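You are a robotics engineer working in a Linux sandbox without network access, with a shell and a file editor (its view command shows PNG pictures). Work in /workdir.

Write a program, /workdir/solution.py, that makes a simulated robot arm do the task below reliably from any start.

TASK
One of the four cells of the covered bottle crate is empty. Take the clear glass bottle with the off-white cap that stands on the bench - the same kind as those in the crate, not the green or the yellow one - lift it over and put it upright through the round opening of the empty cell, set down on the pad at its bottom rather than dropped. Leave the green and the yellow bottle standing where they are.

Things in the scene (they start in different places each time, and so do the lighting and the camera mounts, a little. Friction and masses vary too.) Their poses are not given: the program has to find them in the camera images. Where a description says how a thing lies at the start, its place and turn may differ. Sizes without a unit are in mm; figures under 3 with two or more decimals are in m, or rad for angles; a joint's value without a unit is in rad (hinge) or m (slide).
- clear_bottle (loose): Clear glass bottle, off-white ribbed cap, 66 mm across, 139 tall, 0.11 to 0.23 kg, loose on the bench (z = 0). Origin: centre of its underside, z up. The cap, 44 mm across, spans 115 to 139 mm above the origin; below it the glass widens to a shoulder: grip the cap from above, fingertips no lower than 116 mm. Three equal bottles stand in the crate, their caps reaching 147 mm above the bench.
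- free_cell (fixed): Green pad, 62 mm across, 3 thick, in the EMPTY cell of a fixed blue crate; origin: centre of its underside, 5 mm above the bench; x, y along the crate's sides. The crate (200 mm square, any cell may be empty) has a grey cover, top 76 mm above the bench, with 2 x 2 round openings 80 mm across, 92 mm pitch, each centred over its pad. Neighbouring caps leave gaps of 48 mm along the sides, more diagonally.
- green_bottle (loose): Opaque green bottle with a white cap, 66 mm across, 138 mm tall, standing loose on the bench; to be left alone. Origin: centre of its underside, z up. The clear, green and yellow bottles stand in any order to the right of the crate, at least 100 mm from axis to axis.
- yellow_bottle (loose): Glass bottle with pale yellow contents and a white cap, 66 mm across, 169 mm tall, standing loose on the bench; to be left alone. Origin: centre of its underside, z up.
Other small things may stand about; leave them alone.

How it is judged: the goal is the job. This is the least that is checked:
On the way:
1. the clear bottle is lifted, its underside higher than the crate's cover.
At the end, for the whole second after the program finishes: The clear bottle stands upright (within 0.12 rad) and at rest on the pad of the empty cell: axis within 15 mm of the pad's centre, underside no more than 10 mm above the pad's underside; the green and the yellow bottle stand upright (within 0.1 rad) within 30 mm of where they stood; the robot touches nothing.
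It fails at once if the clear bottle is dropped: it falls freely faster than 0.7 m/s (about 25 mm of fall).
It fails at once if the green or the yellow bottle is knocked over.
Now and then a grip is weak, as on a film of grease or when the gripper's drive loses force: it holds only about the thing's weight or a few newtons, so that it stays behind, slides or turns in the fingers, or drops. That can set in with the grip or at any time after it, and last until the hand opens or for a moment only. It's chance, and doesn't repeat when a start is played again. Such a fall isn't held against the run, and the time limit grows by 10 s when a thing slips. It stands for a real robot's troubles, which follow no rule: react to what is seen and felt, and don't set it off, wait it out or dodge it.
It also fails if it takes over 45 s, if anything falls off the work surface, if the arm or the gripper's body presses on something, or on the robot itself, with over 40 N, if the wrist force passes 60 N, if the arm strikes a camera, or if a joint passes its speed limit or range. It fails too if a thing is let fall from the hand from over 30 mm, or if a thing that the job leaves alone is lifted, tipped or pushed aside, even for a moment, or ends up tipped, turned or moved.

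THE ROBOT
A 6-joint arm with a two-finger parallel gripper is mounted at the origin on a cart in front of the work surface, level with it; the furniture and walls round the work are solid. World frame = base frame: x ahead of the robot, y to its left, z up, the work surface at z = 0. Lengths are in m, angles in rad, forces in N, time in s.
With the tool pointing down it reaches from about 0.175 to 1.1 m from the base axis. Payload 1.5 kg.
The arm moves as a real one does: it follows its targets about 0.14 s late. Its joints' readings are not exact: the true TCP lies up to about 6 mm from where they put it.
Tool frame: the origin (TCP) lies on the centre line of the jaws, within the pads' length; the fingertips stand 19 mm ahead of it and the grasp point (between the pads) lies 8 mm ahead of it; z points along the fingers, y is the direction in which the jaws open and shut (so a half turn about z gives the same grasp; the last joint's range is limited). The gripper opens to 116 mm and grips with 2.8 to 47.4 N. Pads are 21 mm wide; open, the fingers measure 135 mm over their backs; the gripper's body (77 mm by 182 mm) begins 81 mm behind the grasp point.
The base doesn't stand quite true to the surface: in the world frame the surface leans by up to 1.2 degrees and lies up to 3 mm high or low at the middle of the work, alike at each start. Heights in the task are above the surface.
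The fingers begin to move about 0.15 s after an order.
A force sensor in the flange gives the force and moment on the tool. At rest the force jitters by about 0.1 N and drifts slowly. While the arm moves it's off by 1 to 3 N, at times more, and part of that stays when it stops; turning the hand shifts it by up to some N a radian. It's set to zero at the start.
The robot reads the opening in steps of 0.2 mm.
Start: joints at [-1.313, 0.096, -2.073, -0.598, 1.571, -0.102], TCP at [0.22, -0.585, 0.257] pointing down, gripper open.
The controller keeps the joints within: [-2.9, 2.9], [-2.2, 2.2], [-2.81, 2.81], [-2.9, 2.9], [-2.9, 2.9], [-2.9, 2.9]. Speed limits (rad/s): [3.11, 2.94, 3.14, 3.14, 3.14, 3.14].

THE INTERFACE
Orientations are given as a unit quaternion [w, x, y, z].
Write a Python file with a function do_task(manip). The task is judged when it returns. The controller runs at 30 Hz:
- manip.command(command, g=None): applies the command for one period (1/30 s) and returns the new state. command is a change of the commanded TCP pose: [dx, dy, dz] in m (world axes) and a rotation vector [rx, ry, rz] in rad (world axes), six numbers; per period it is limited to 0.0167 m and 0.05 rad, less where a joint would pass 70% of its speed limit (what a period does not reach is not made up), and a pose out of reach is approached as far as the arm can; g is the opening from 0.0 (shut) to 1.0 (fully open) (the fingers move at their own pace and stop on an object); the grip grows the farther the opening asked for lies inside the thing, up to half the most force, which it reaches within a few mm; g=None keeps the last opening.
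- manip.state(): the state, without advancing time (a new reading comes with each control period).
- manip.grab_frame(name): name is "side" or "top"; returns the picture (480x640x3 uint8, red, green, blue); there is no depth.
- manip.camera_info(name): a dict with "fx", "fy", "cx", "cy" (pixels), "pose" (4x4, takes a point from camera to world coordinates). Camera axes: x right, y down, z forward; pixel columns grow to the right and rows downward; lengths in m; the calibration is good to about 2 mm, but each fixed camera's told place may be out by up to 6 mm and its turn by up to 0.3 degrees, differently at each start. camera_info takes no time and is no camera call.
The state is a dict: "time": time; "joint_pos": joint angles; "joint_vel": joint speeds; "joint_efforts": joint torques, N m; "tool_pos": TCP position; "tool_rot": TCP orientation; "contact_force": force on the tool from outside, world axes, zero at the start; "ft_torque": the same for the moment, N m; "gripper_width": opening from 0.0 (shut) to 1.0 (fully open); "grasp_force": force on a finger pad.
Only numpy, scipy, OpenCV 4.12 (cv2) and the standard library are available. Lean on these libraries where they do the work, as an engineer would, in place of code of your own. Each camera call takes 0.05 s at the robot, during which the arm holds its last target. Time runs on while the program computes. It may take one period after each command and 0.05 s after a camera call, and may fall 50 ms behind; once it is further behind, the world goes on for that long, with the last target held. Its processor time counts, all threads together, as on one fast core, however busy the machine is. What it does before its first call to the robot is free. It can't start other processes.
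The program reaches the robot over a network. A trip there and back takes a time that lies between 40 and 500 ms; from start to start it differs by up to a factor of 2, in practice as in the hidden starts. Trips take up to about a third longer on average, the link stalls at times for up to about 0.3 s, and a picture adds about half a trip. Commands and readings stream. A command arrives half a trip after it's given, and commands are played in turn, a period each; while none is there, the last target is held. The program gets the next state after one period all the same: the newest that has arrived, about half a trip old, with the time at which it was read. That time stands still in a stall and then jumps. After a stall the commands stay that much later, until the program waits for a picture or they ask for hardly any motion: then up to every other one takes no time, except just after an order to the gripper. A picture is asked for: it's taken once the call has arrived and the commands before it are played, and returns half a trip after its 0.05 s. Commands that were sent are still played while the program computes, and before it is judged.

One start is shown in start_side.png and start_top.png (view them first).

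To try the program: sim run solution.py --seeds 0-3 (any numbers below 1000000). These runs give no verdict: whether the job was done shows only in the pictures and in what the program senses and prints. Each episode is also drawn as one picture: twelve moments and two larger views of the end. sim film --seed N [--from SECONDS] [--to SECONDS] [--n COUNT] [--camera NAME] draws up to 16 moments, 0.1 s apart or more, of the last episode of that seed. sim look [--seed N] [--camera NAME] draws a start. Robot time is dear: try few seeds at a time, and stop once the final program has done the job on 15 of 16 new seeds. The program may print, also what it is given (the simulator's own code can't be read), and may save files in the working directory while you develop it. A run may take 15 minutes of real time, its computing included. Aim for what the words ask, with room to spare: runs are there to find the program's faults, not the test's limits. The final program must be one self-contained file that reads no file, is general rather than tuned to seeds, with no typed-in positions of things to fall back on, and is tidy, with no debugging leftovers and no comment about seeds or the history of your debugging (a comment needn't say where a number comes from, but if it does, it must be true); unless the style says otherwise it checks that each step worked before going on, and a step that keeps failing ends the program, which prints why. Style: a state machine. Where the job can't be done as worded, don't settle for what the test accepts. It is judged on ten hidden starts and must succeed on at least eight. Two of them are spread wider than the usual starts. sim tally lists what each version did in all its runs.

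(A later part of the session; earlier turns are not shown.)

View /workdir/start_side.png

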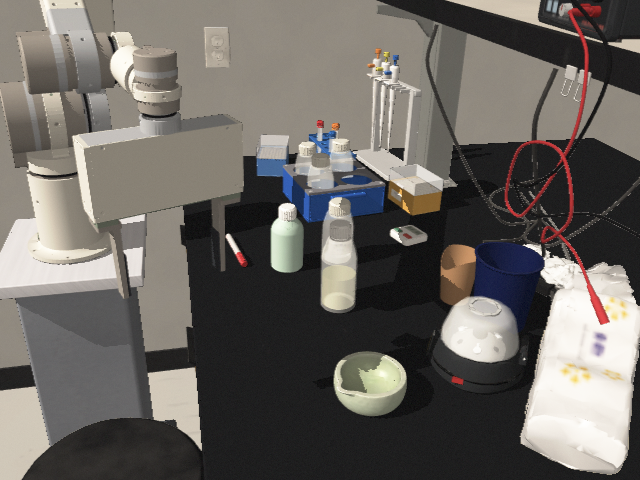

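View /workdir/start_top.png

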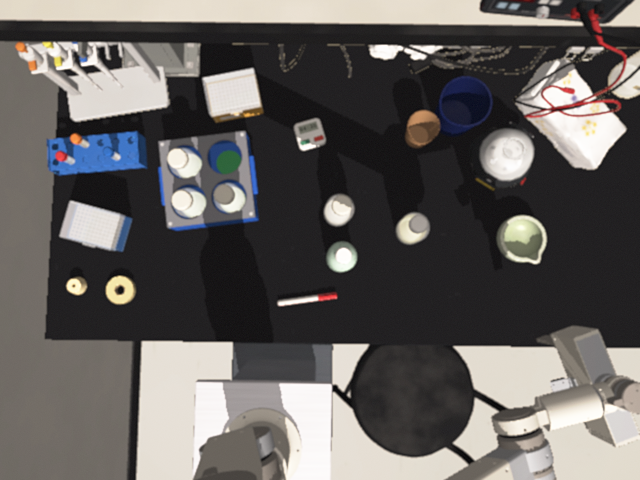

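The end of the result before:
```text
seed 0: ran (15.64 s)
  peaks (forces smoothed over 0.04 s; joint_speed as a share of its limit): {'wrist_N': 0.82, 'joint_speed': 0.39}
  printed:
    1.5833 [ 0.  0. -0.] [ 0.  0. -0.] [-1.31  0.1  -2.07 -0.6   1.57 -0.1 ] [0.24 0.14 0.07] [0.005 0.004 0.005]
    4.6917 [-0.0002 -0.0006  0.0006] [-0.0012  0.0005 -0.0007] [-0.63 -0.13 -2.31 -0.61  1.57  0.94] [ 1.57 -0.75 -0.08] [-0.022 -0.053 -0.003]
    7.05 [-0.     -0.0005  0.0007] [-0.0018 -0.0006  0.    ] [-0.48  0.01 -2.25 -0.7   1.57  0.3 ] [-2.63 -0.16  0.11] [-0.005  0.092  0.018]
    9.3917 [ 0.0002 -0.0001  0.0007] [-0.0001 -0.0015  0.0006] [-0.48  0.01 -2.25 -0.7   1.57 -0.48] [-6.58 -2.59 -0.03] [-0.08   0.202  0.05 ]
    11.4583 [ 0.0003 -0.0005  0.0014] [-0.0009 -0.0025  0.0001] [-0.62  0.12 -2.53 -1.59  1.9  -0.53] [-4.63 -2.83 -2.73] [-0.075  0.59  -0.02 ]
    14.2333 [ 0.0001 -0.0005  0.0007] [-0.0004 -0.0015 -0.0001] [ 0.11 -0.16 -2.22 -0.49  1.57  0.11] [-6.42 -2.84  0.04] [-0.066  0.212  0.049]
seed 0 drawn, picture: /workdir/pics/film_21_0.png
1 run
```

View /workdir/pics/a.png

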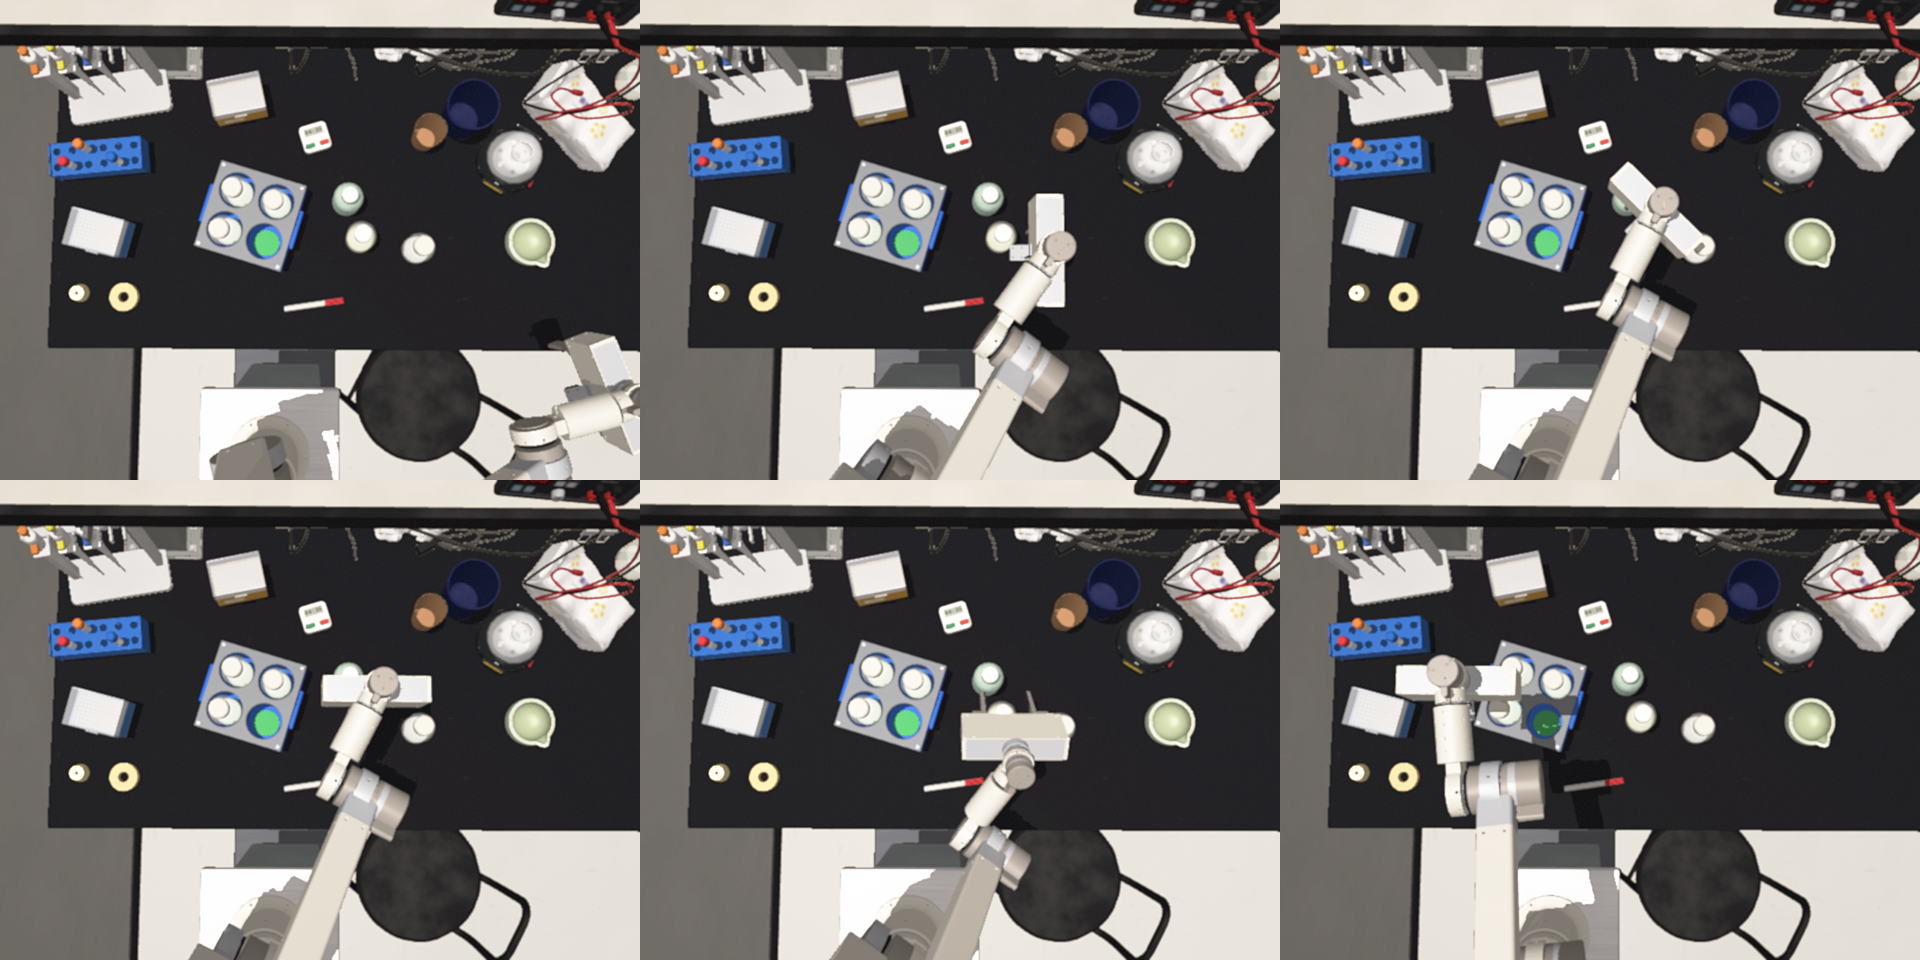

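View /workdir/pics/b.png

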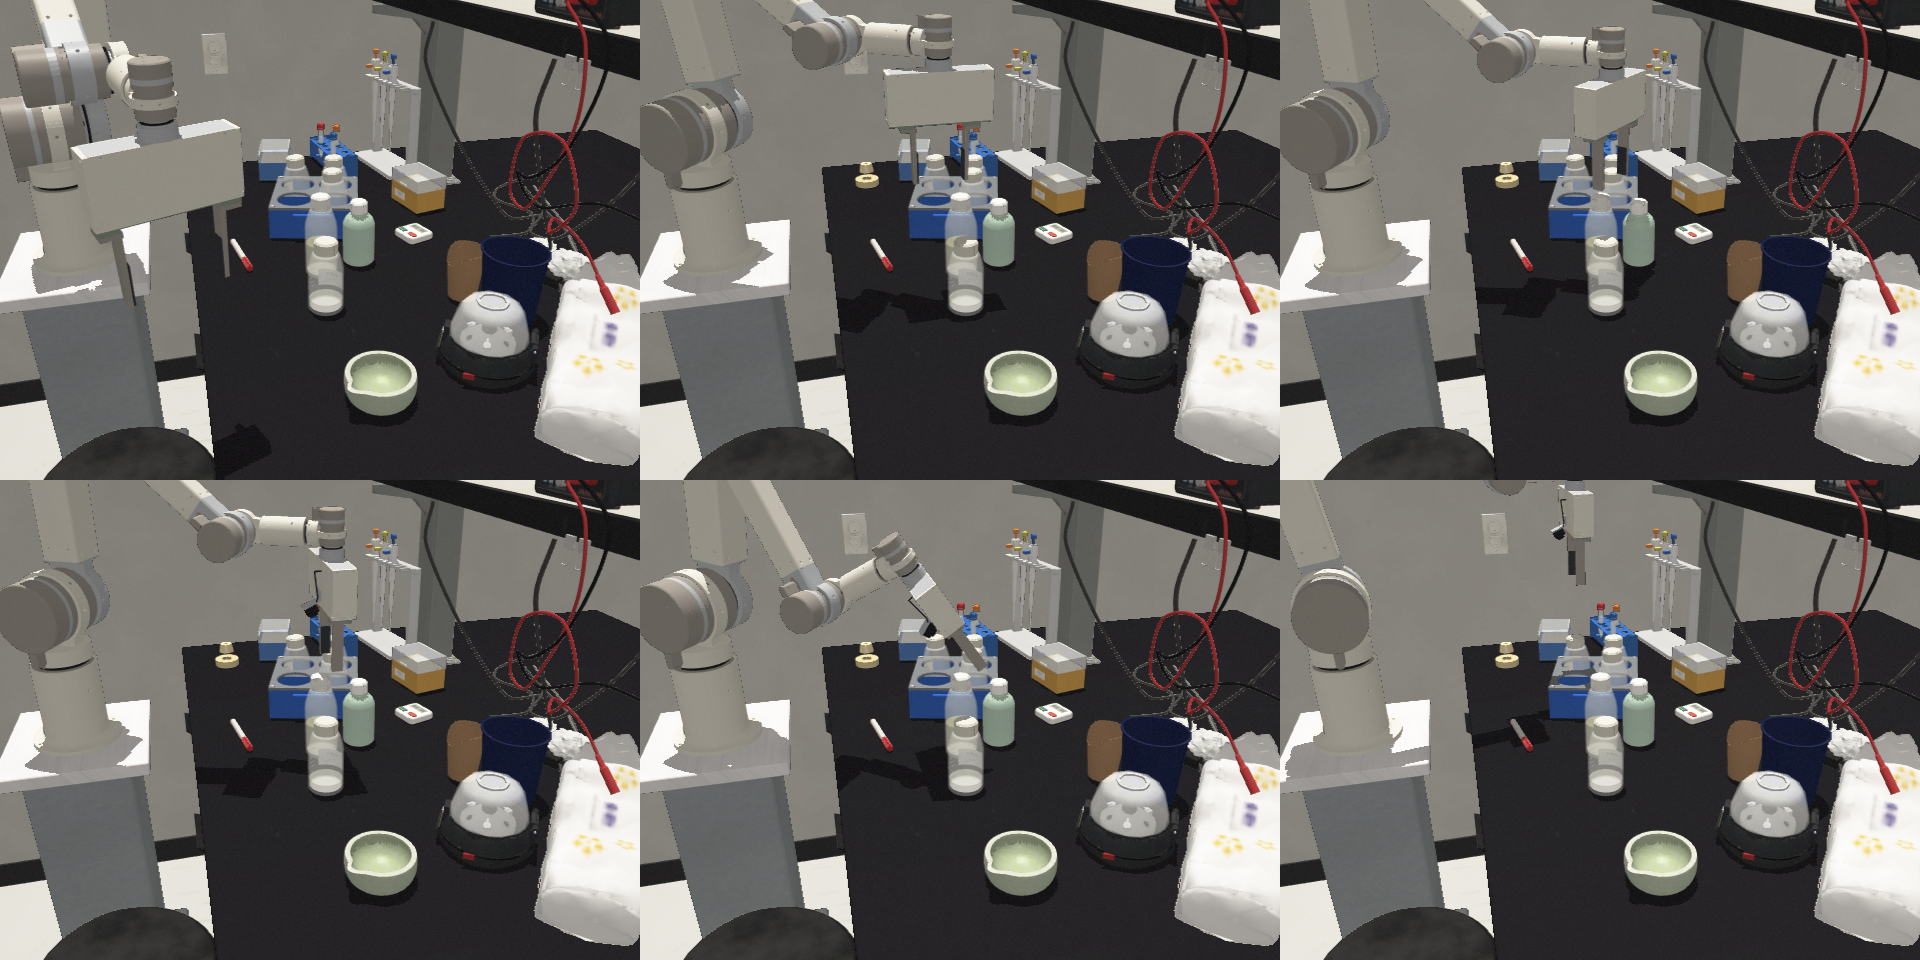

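```bash
cd /workdir; cat > dev/z.py <<'E'
import pickle,cv2,numpy as np,glob
from scipy.spatial.transform import Rotation as R
G=pickle.load(open(sorted(glob.glob('g/*.pkl'))[0],'rb'))
def proj(i,P):
    T=i['pose'];c=(np.array(P)-T[:3,3])@T[:3,:3];return c[...,:2]/c[...,2:]*i['fx']+[i['cx'],i['cy']]
def m(ims,c): return np.vstack([np.hstack(ims[i:i+c]) for i in range(0,len(ims),c)])
o=[]
for n in('top','side'):
  for d in G[1:4]:
    s=d['s'];q=s['tool_rot'];Q=R.from_quat([*q[1:],q[0]])
    c=proj(d[n+'_info'],s['tool_pos']+Q.apply([0,0,-.1])).astype(int)-80
    im=cv2.resize(d[n][max(c[1],0):,c[0]:][:160,:160,::-1],None,fx=4,fy=4,interpolation=cv2.INTER_CUBIC);c[1]=max(c[1],0)
    for x in(-.022,.022):
     for y in(-.091,.091):
      for z in(-.073,-.16):
        p=(proj(d[n+'_info'],s['tool_pos']+Q.apply([x,y,z]))-c+.5)*4
        cv2.circle(im,tuple(p.astype(int).tolist()),2,(0,0,255),-1)
    o.append(im)
cv2.imwrite('pics/a.png',m(o,3))
D=[pickle.load(open(f'data/s{i}.pkl','rb')) for i in (0,14,9,12,1,10)]
cv2.imwrite('pics/b.png',m([cv2.resize(d['side'][160:360,270:430,::-1],None,fx=4,fy=4,interpolation=cv2.INTER_CUBIC) for d in D],3))
E
python3 dev/z.py
```

View /workdir/pics/a.png

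View /workdir/pics/b.png

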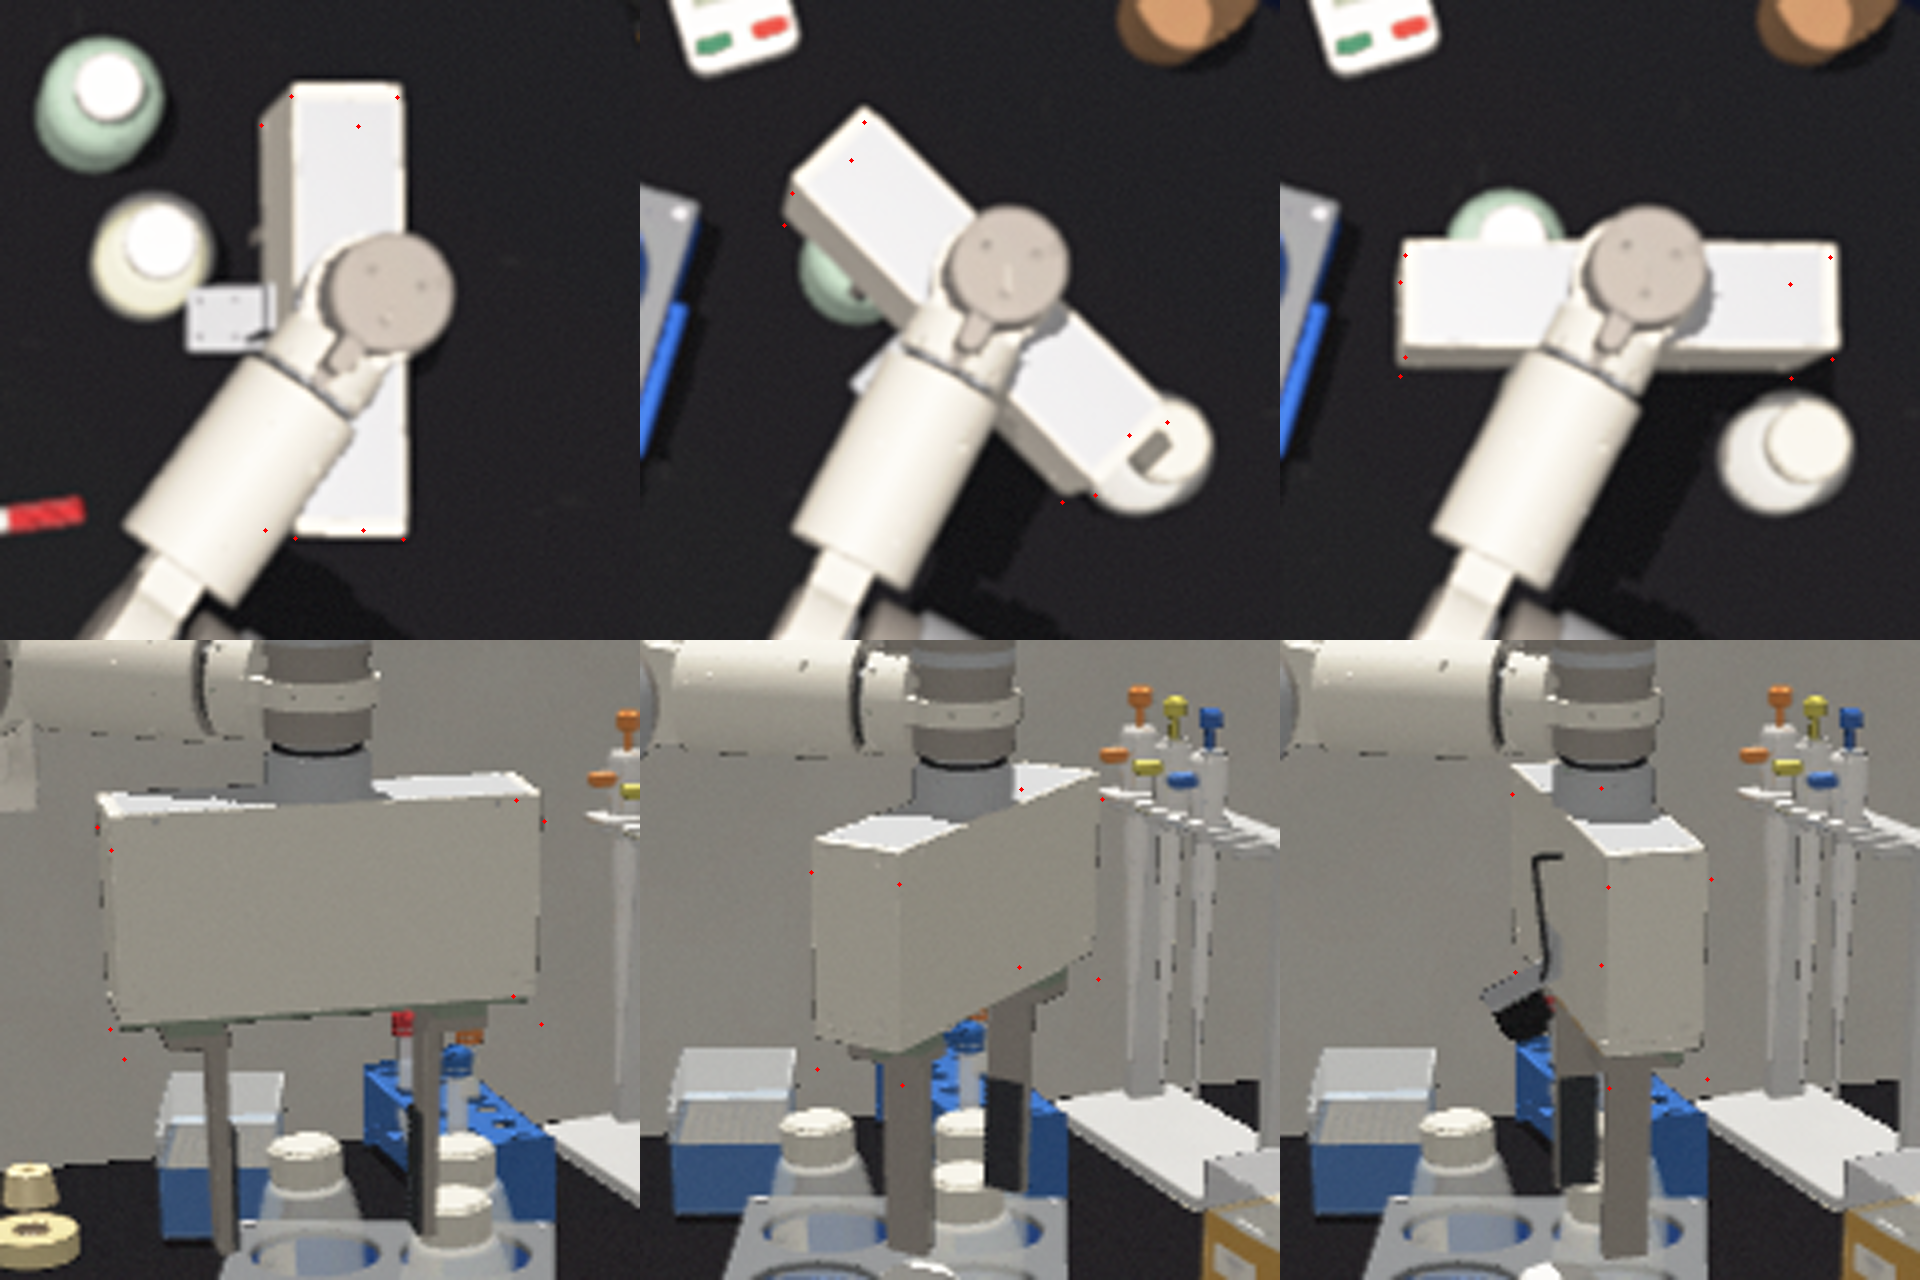

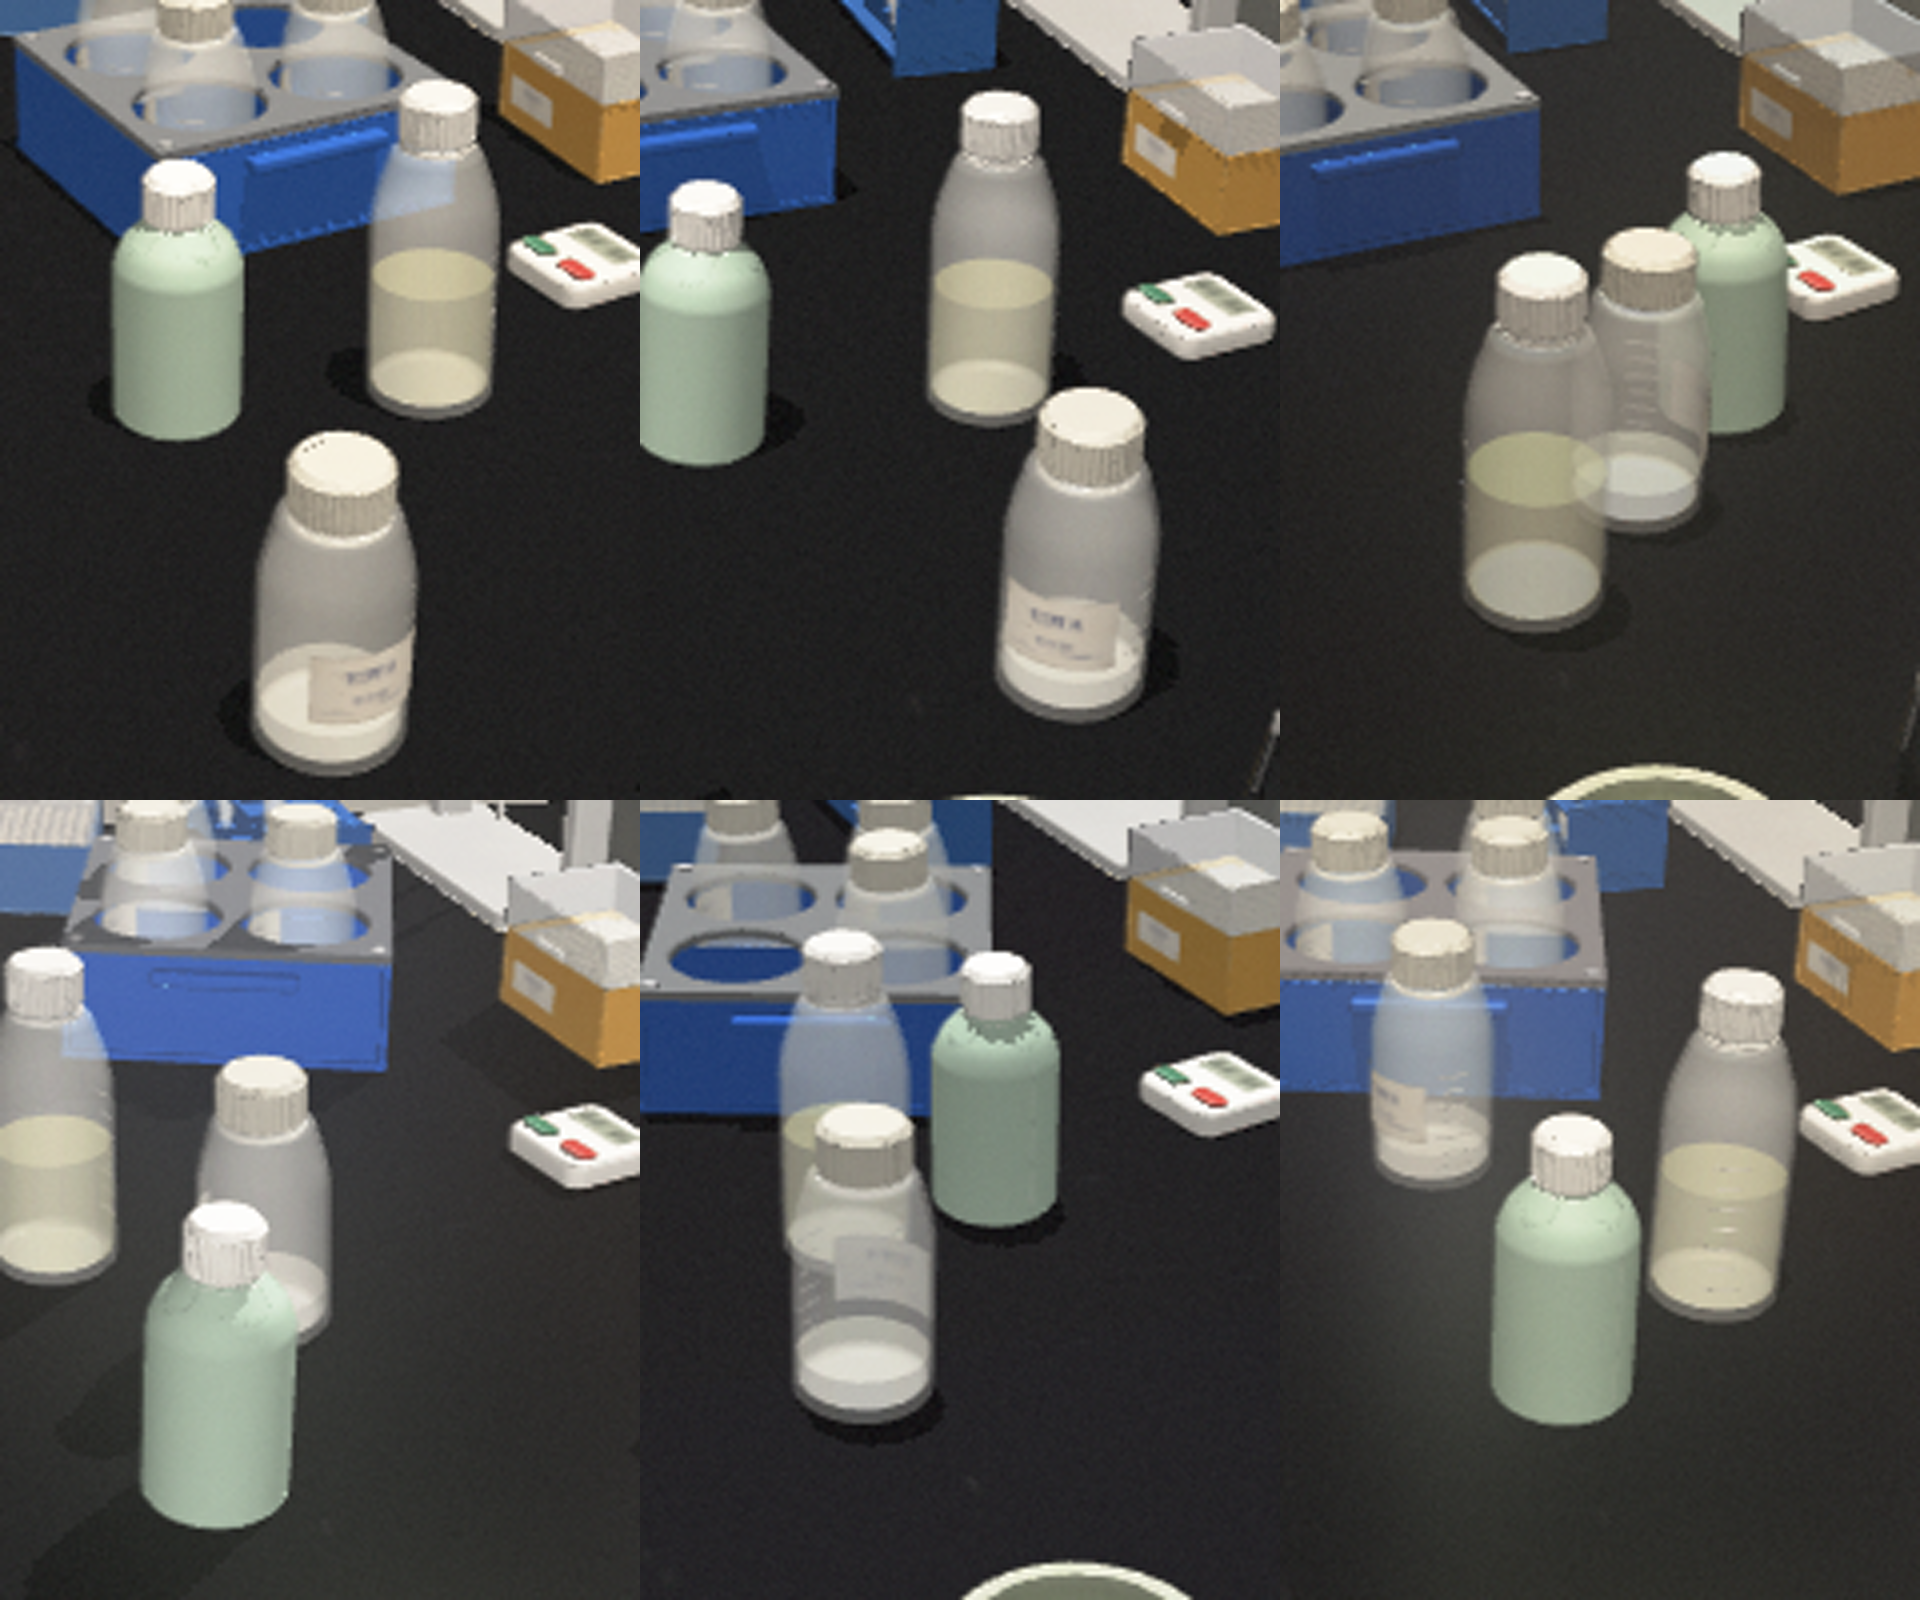

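```bash
cd /workdir; cat > dev/vis.py <<'E'
import cv2
import numpy as np
from scipy.optimize import least_squares
from scipy.spatial.transform import Rotation

cv2.setNumThreads(1)
UP = np.array([0.0, 0.0, 1.0])

# Bottle outlines as (height, radius) pairs; the last pair is the cap's top.
PROFILES = {
    "clear": [(0.003, 0.033), (0.070, 0.033), (0.088, 0.031), (0.102, 0.0275), (0.1375, 0.022)],
    "yellow": [(0.003, 0.033), (0.095, 0.033), (0.115, 0.031), (0.130, 0.027), (0.1675, 0.019)],
    "green": [(0.003, 0.033), (0.095, 0.033), (0.104, 0.030), (0.1365, 0.017)],
}
COVER_TOP, CRATE_SIDE, PITCH, OPENING_RADIUS, PAD_TOP = 0.076, 0.200, 0.092, 0.040, 0.008
BODY_HALF = np.array([0.0215, 0.091]); BODY_TOP = 0.173

class View:
    """One picture with its camera model."""

    def __init__(self, rgb, info):
        self.rgb = rgb
        self.focal = np.array([info["fx"], info["fy"]])
        self.centre = np.array([info["cx"], info["cy"]])
        pose = np.asarray(info["pose"])
        self.axes, self.origin = pose[:3, :3], pose[:3, 3]
        grey = cv2.GaussianBlur(cv2.cvtColor(rgb, cv2.COLOR_RGB2GRAY).astype(np.float32), (0, 0), 0.6)
        self.gradient = cv2.merge([cv2.Sobel(grey, -1, 1, 0, scale=0.125), cv2.Sobel(grey, -1, 0, 1, scale=0.125)])

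    def project(self, points):
        local = (np.asarray(points) - self.origin) @ self.axes
        return local[..., :2] / local[..., 2:] * self.focal + self.centre

    def ray(self, pixel):
        direction = self.axes @ np.r_[(np.asarray(pixel) - self.centre) / self.focal, 1.0]
        return direction / np.linalg.norm(direction)

    def at_height(self, pixel, z):
        ray = self.ray(pixel)
        return self.origin + ray * (z - self.origin[2]) / ray[2]

    def edge_strength(self, pixels, normals, offsets):
        """Drop in brightness along each normal; `offsets` is (N or 1, M, 2), the result (N, M)."""
        grid = (pixels[:, None] + offsets).astype(np.float32)
        gradient = cv2.remap(self.gradient, grid, None, cv2.INTER_LINEAR)
        return -(gradient[..., 0] * normals[:, :1] + gradient[..., 1] * normals[:, 1:])

    def search(self, outline, reach):
        """The whole-pixel shift that lays an outline best on the edges, and its score from 0 to 1."""
        span = np.arange(-reach, reach + 1.0)
        shifts = np.stack(np.meshgrid(span, span), -1).reshape(-1, 2)
        scores = np.sqrt(np.clip(self.edge_strength(*outline, shifts[None]) / 40, 0, 1)).mean(0)
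        return shifts[scores.argmax()], scores.max()

    def refine(self, model, params):
        """Fit `model(params) -> outline` to nearby edges; returns the params and the share of it that is seen."""
        steps = np.arange(-2.5, 2.51, 0.125)
        for _ in range(2):
            pixels, normals = model(params)
            strength = self.edge_strength(pixels, normals, normals[:, None] * steps[:, None])
            peak = strength.max(1)
            weights = np.clip(strength - 0.7 * peak[:, None], 0, None) + 1e-9
            found = (peak > 6) & (np.abs(steps[strength.argmax(1)]) < steps[-1])
            if found.sum() < 8:
                return params, 0.0
            edges = pixels + normals * (weights @ steps / weights.sum(1))[:, None]
            fit = least_squares(lambda p: ((model(p)[0] - edges) * normals).sum(1)[found], params,
                                loss="cauchy", f_scale=0.5, x_scale="jac", max_nfev=12)
            params = fit.x
        return params, np.sum(np.abs(fit.fun) < 1.0) / len(pixels)

    def match(self, outline, reach):
        """The sub-pixel shift of an outline, and the share of it that is seen."""
        pixels, normals = outline
        return self.refine(lambda shift: (pixels + shift, normals), self.search(outline, reach)[0])


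def circle(centre, radius, count=32):
    angles = np.arange(count) * 2 * np.pi / count
    return centre + radius * np.c_[np.cos(angles), np.sin(angles), np.zeros(count)]


def polygon_outline(corners, count):
    """Points along a convex polygon in the picture, with their outward normals."""
    loop = np.vstack([corners, corners[:1]])
    sides = np.diff(loop, axis=0)
    lengths = np.linalg.norm(sides, axis=1)
    along = np.r_[0, np.cumsum(lengths)]
    at = (np.arange(count) + 0.5) / count * along[-1]
    side = np.searchsorted(along, at) - 1
    tangents = sides[side] / lengths[side, None]
    pixels = loop[side] + tangents * (at - along[side])[:, None]
    normals = tangents[:, ::-1] * [1, -1]
    return pixels, normals * np.sign(((pixels - corners.mean(0)) * normals).sum(1))[:, None]


def join(*outlines):
    return tuple(np.vstack(part) for part in zip(*outlines))


def silhouette(view, base, kind):
    rings = np.vstack([circle(base + z * UP, r) for z, r in PROFILES[kind]])
    return polygon_outline(cv2.convexHull(view.project(rings).astype(np.float32))[:, 0].astype(float), 64)


def cap_outline(view, base, kind):
    z, r = PROFILES[kind][-1]
    return polygon_outline(view.project(circle(base + z * UP, r)), 40)


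def cover_outline(view, x, y, yaw, z):
    """Cover whose empty opening is at (x, y), with the other cells along +x and +y of the frame turned by yaw."""
    turn = Rotation.from_euler("z", yaw).as_matrix().T
    square = np.array([[0, 0, 0], [1, 0, 0], [1, 1, 0], [0, 1, 0.0]])
    origin = np.array([x, y, z])
    rim = origin + (square * CRATE_SIDE - np.array([1, 1, 0]) * (CRATE_SIDE - PITCH) / 2) @ turn
    holes = [polygon_outline(view.project(circle(c, OPENING_RADIUS)), 32) for c in origin + square * PITCH @ turn]
    return join(polygon_outline(view.project(rim), 96), *[(p, -n) for p, n in holes])


def find_cell(top, bench=0.0):
    """The centre of the empty cell's opening and the crate's centre, or None."""
    hsv = cv2.cvtColor(top.rgb, cv2.COLOR_RGB2HSV)
    _, _, stats, centres = cv2.connectedComponentsWithStats(cv2.inRange(hsv, (50, 85, 35), (85, 255, 255)))
    z = bench + COVER_TOP
    best = (0.0, None)
    for area, pixel in zip(stats[1:, cv2.CC_STAT_AREA], centres[1:]):
        if not 80 < area < 1200:
            continue
        guess = (top.at_height(pixel, bench + PAD_TOP) + top.at_height(pixel, z)) / 2
        for yaw in np.radians(np.arange(0, 360, 4)):
            shift, score = top.search(cover_outline(top, *guess[:2], yaw, z), 6)
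            if score > best[0]:
                best = (score, np.r_[top.at_height(top.project([*guess[:2], z]) + shift, z)[:2], yaw])
    if best[1] is None:
        return None
    (x, y, yaw), seen = top.refine(lambda p: cover_outline(top, *p, z), best[1])
    cell = np.array([x, y, z])
    return cell, cell + Rotation.from_euler("z", yaw).apply([PITCH / 2, PITCH / 2, 0]), seen, yaw


def fit_bottle(top, base, kind, reach=3):
    shift, seen = top.match(silhouette(top, base, kind), reach)
    middle = base + 0.06 * UP
    return top.at_height(top.project(middle) + shift, middle[2]) - 0.06 * UP, seen


def bottle_candidates(top, crate):
    """Bases of the bright round things of a bottle's width to the right of the crate."""
    grey = cv2.cvtColor(top.rgb, cv2.COLOR_RGB2GRAY)
    radius = 0.033 * top.focal[0] / (top.origin[2] - 0.06)
    depth = cv2.distanceTransform((grey > 85).astype(np.uint8), cv2.DIST_L2, cv2.DIST_MASK_PRECISE)
    peaks = (depth == cv2.dilate(depth, np.ones((21, 21)))) & (np.abs(depth / radius - 1) < 0.25)
    out=[]
    for pixel in cv2.connectedComponentsWithStats(cv2.dilate(peaks.astype(np.uint8), np.ones((9, 9))))[3][1:]:
        base = top.at_height(pixel, 0.06) * [1, 1, 0]
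        if base[1] < crate[1] and np.linalg.norm((base - crate)[:2]) > 0.125:
            out.append(base)
    return out

def colour(view, point):
    return cv2.getRectSubPix(view.rgb, (5, 5), tuple(view.project(point))).reshape(-1, 3).mean(0)

def body_colour(top, base):
    body = np.zeros(top.rgb.shape[:2], np.uint8)
    cv2.fillConvexPoly(body, np.rint(top.project(circle(base + 0.03 * UP, 0.027))).astype(np.int32), 1)
    cv2.fillConvexPoly(body, np.rint(top.project(circle(base + 0.14 * UP, 0.025))).astype(np.int32), 0)
    return np.median(top.rgb[body > 0], axis=0)

def triangulate(sights):
    """The point nearest to the (origin, direction) rays."""
    across = [np.eye(3) - np.outer(d, d) for _, d in sights]
    return np.linalg.solve(sum(across), sum(a @ o for a, (o, _) in zip(across, sights)))
E
cat > dev/t1.py <<'E'
import sys,pickle,time; sys.path.insert(0,'dev')
from vis import *
np.set_printoptions(precision=3,suppress=True,linewidth=200)
def m(ims,c): return np.vstack([np.hstack(ims[i:i+c]) for i in range(0,len(ims),c)])
def draw(im,o,off,k,c=(0,0,255)):
    for p in o: cv2.circle(im,tuple(((p-off+.5)*k).astype(int).tolist()),1,c,-1)
A=[];B=[]
for i in range(20):
    d=pickle.load(open(f'data/s{i}.pkl','rb'));t=time.process_time()
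    top,side=View(d['top'],d['top_info']),View(d['side'],d['side_info'])
    cell,cr,seen,yaw=find_cell(top);print(i,cell,round(seen,2),round(np.degrees(yaw)),round(time.process_time()-t,2))
    a=cv2.resize(d['top'][120:310,130:500,::-1],None,fx=2.6,fy=2.6);b=cv2.resize(d['side'][160:360,270:430,::-1],None,fx=4,fy=4)
    draw(a,cover_outline(top,*cell[:2],yaw,cell[2])[0],[130,120],2.6)
    for base in bottle_candidates(top,cr):
        r={}
        for k in PROFILES:
            p,s=fit_bottle(top,base,k); sh,s2=side.match(cap_outline(side,p,k),7); r[k]=(p,s,sh,s2,side.search(cap_outline(side,p,k),7)[1])
        c=body_colour(top,r['clear'][0]); cc=colour(top,r['clear'][0]+.15*UP)
        print('  ',base[:2],'g%.3f y%.3f capy%.3f'%(c[1]/c[0]-1,1-c[2]/c[1],1-cc[2]/cc[1]),*['%s %.2f %.2f %.2f %s|'%(k[0],v[1],v[3],v[4],v[2].round(1)) for k,v in r.items()])
        k=max(r,key=lambda k:r[k][4]);p=r[k][0]
        draw(a,silhouette(top,p,k)[0],[130,120],2.6);draw(b,join(silhouette(side,p,k),cap_outline(side,p,k))[0]+r[k][2],[270,160],4)
    A.append(a);B.append(b)
cv2.imwrite('pics/a.png',m([A[i] for i in (0,9,10,12,14,17)],2));cv2.imwrite('pics/b.png',m([B[i] for i in (0,9,10,12,14,17)],3))
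E
python3 dev/t1.py
```

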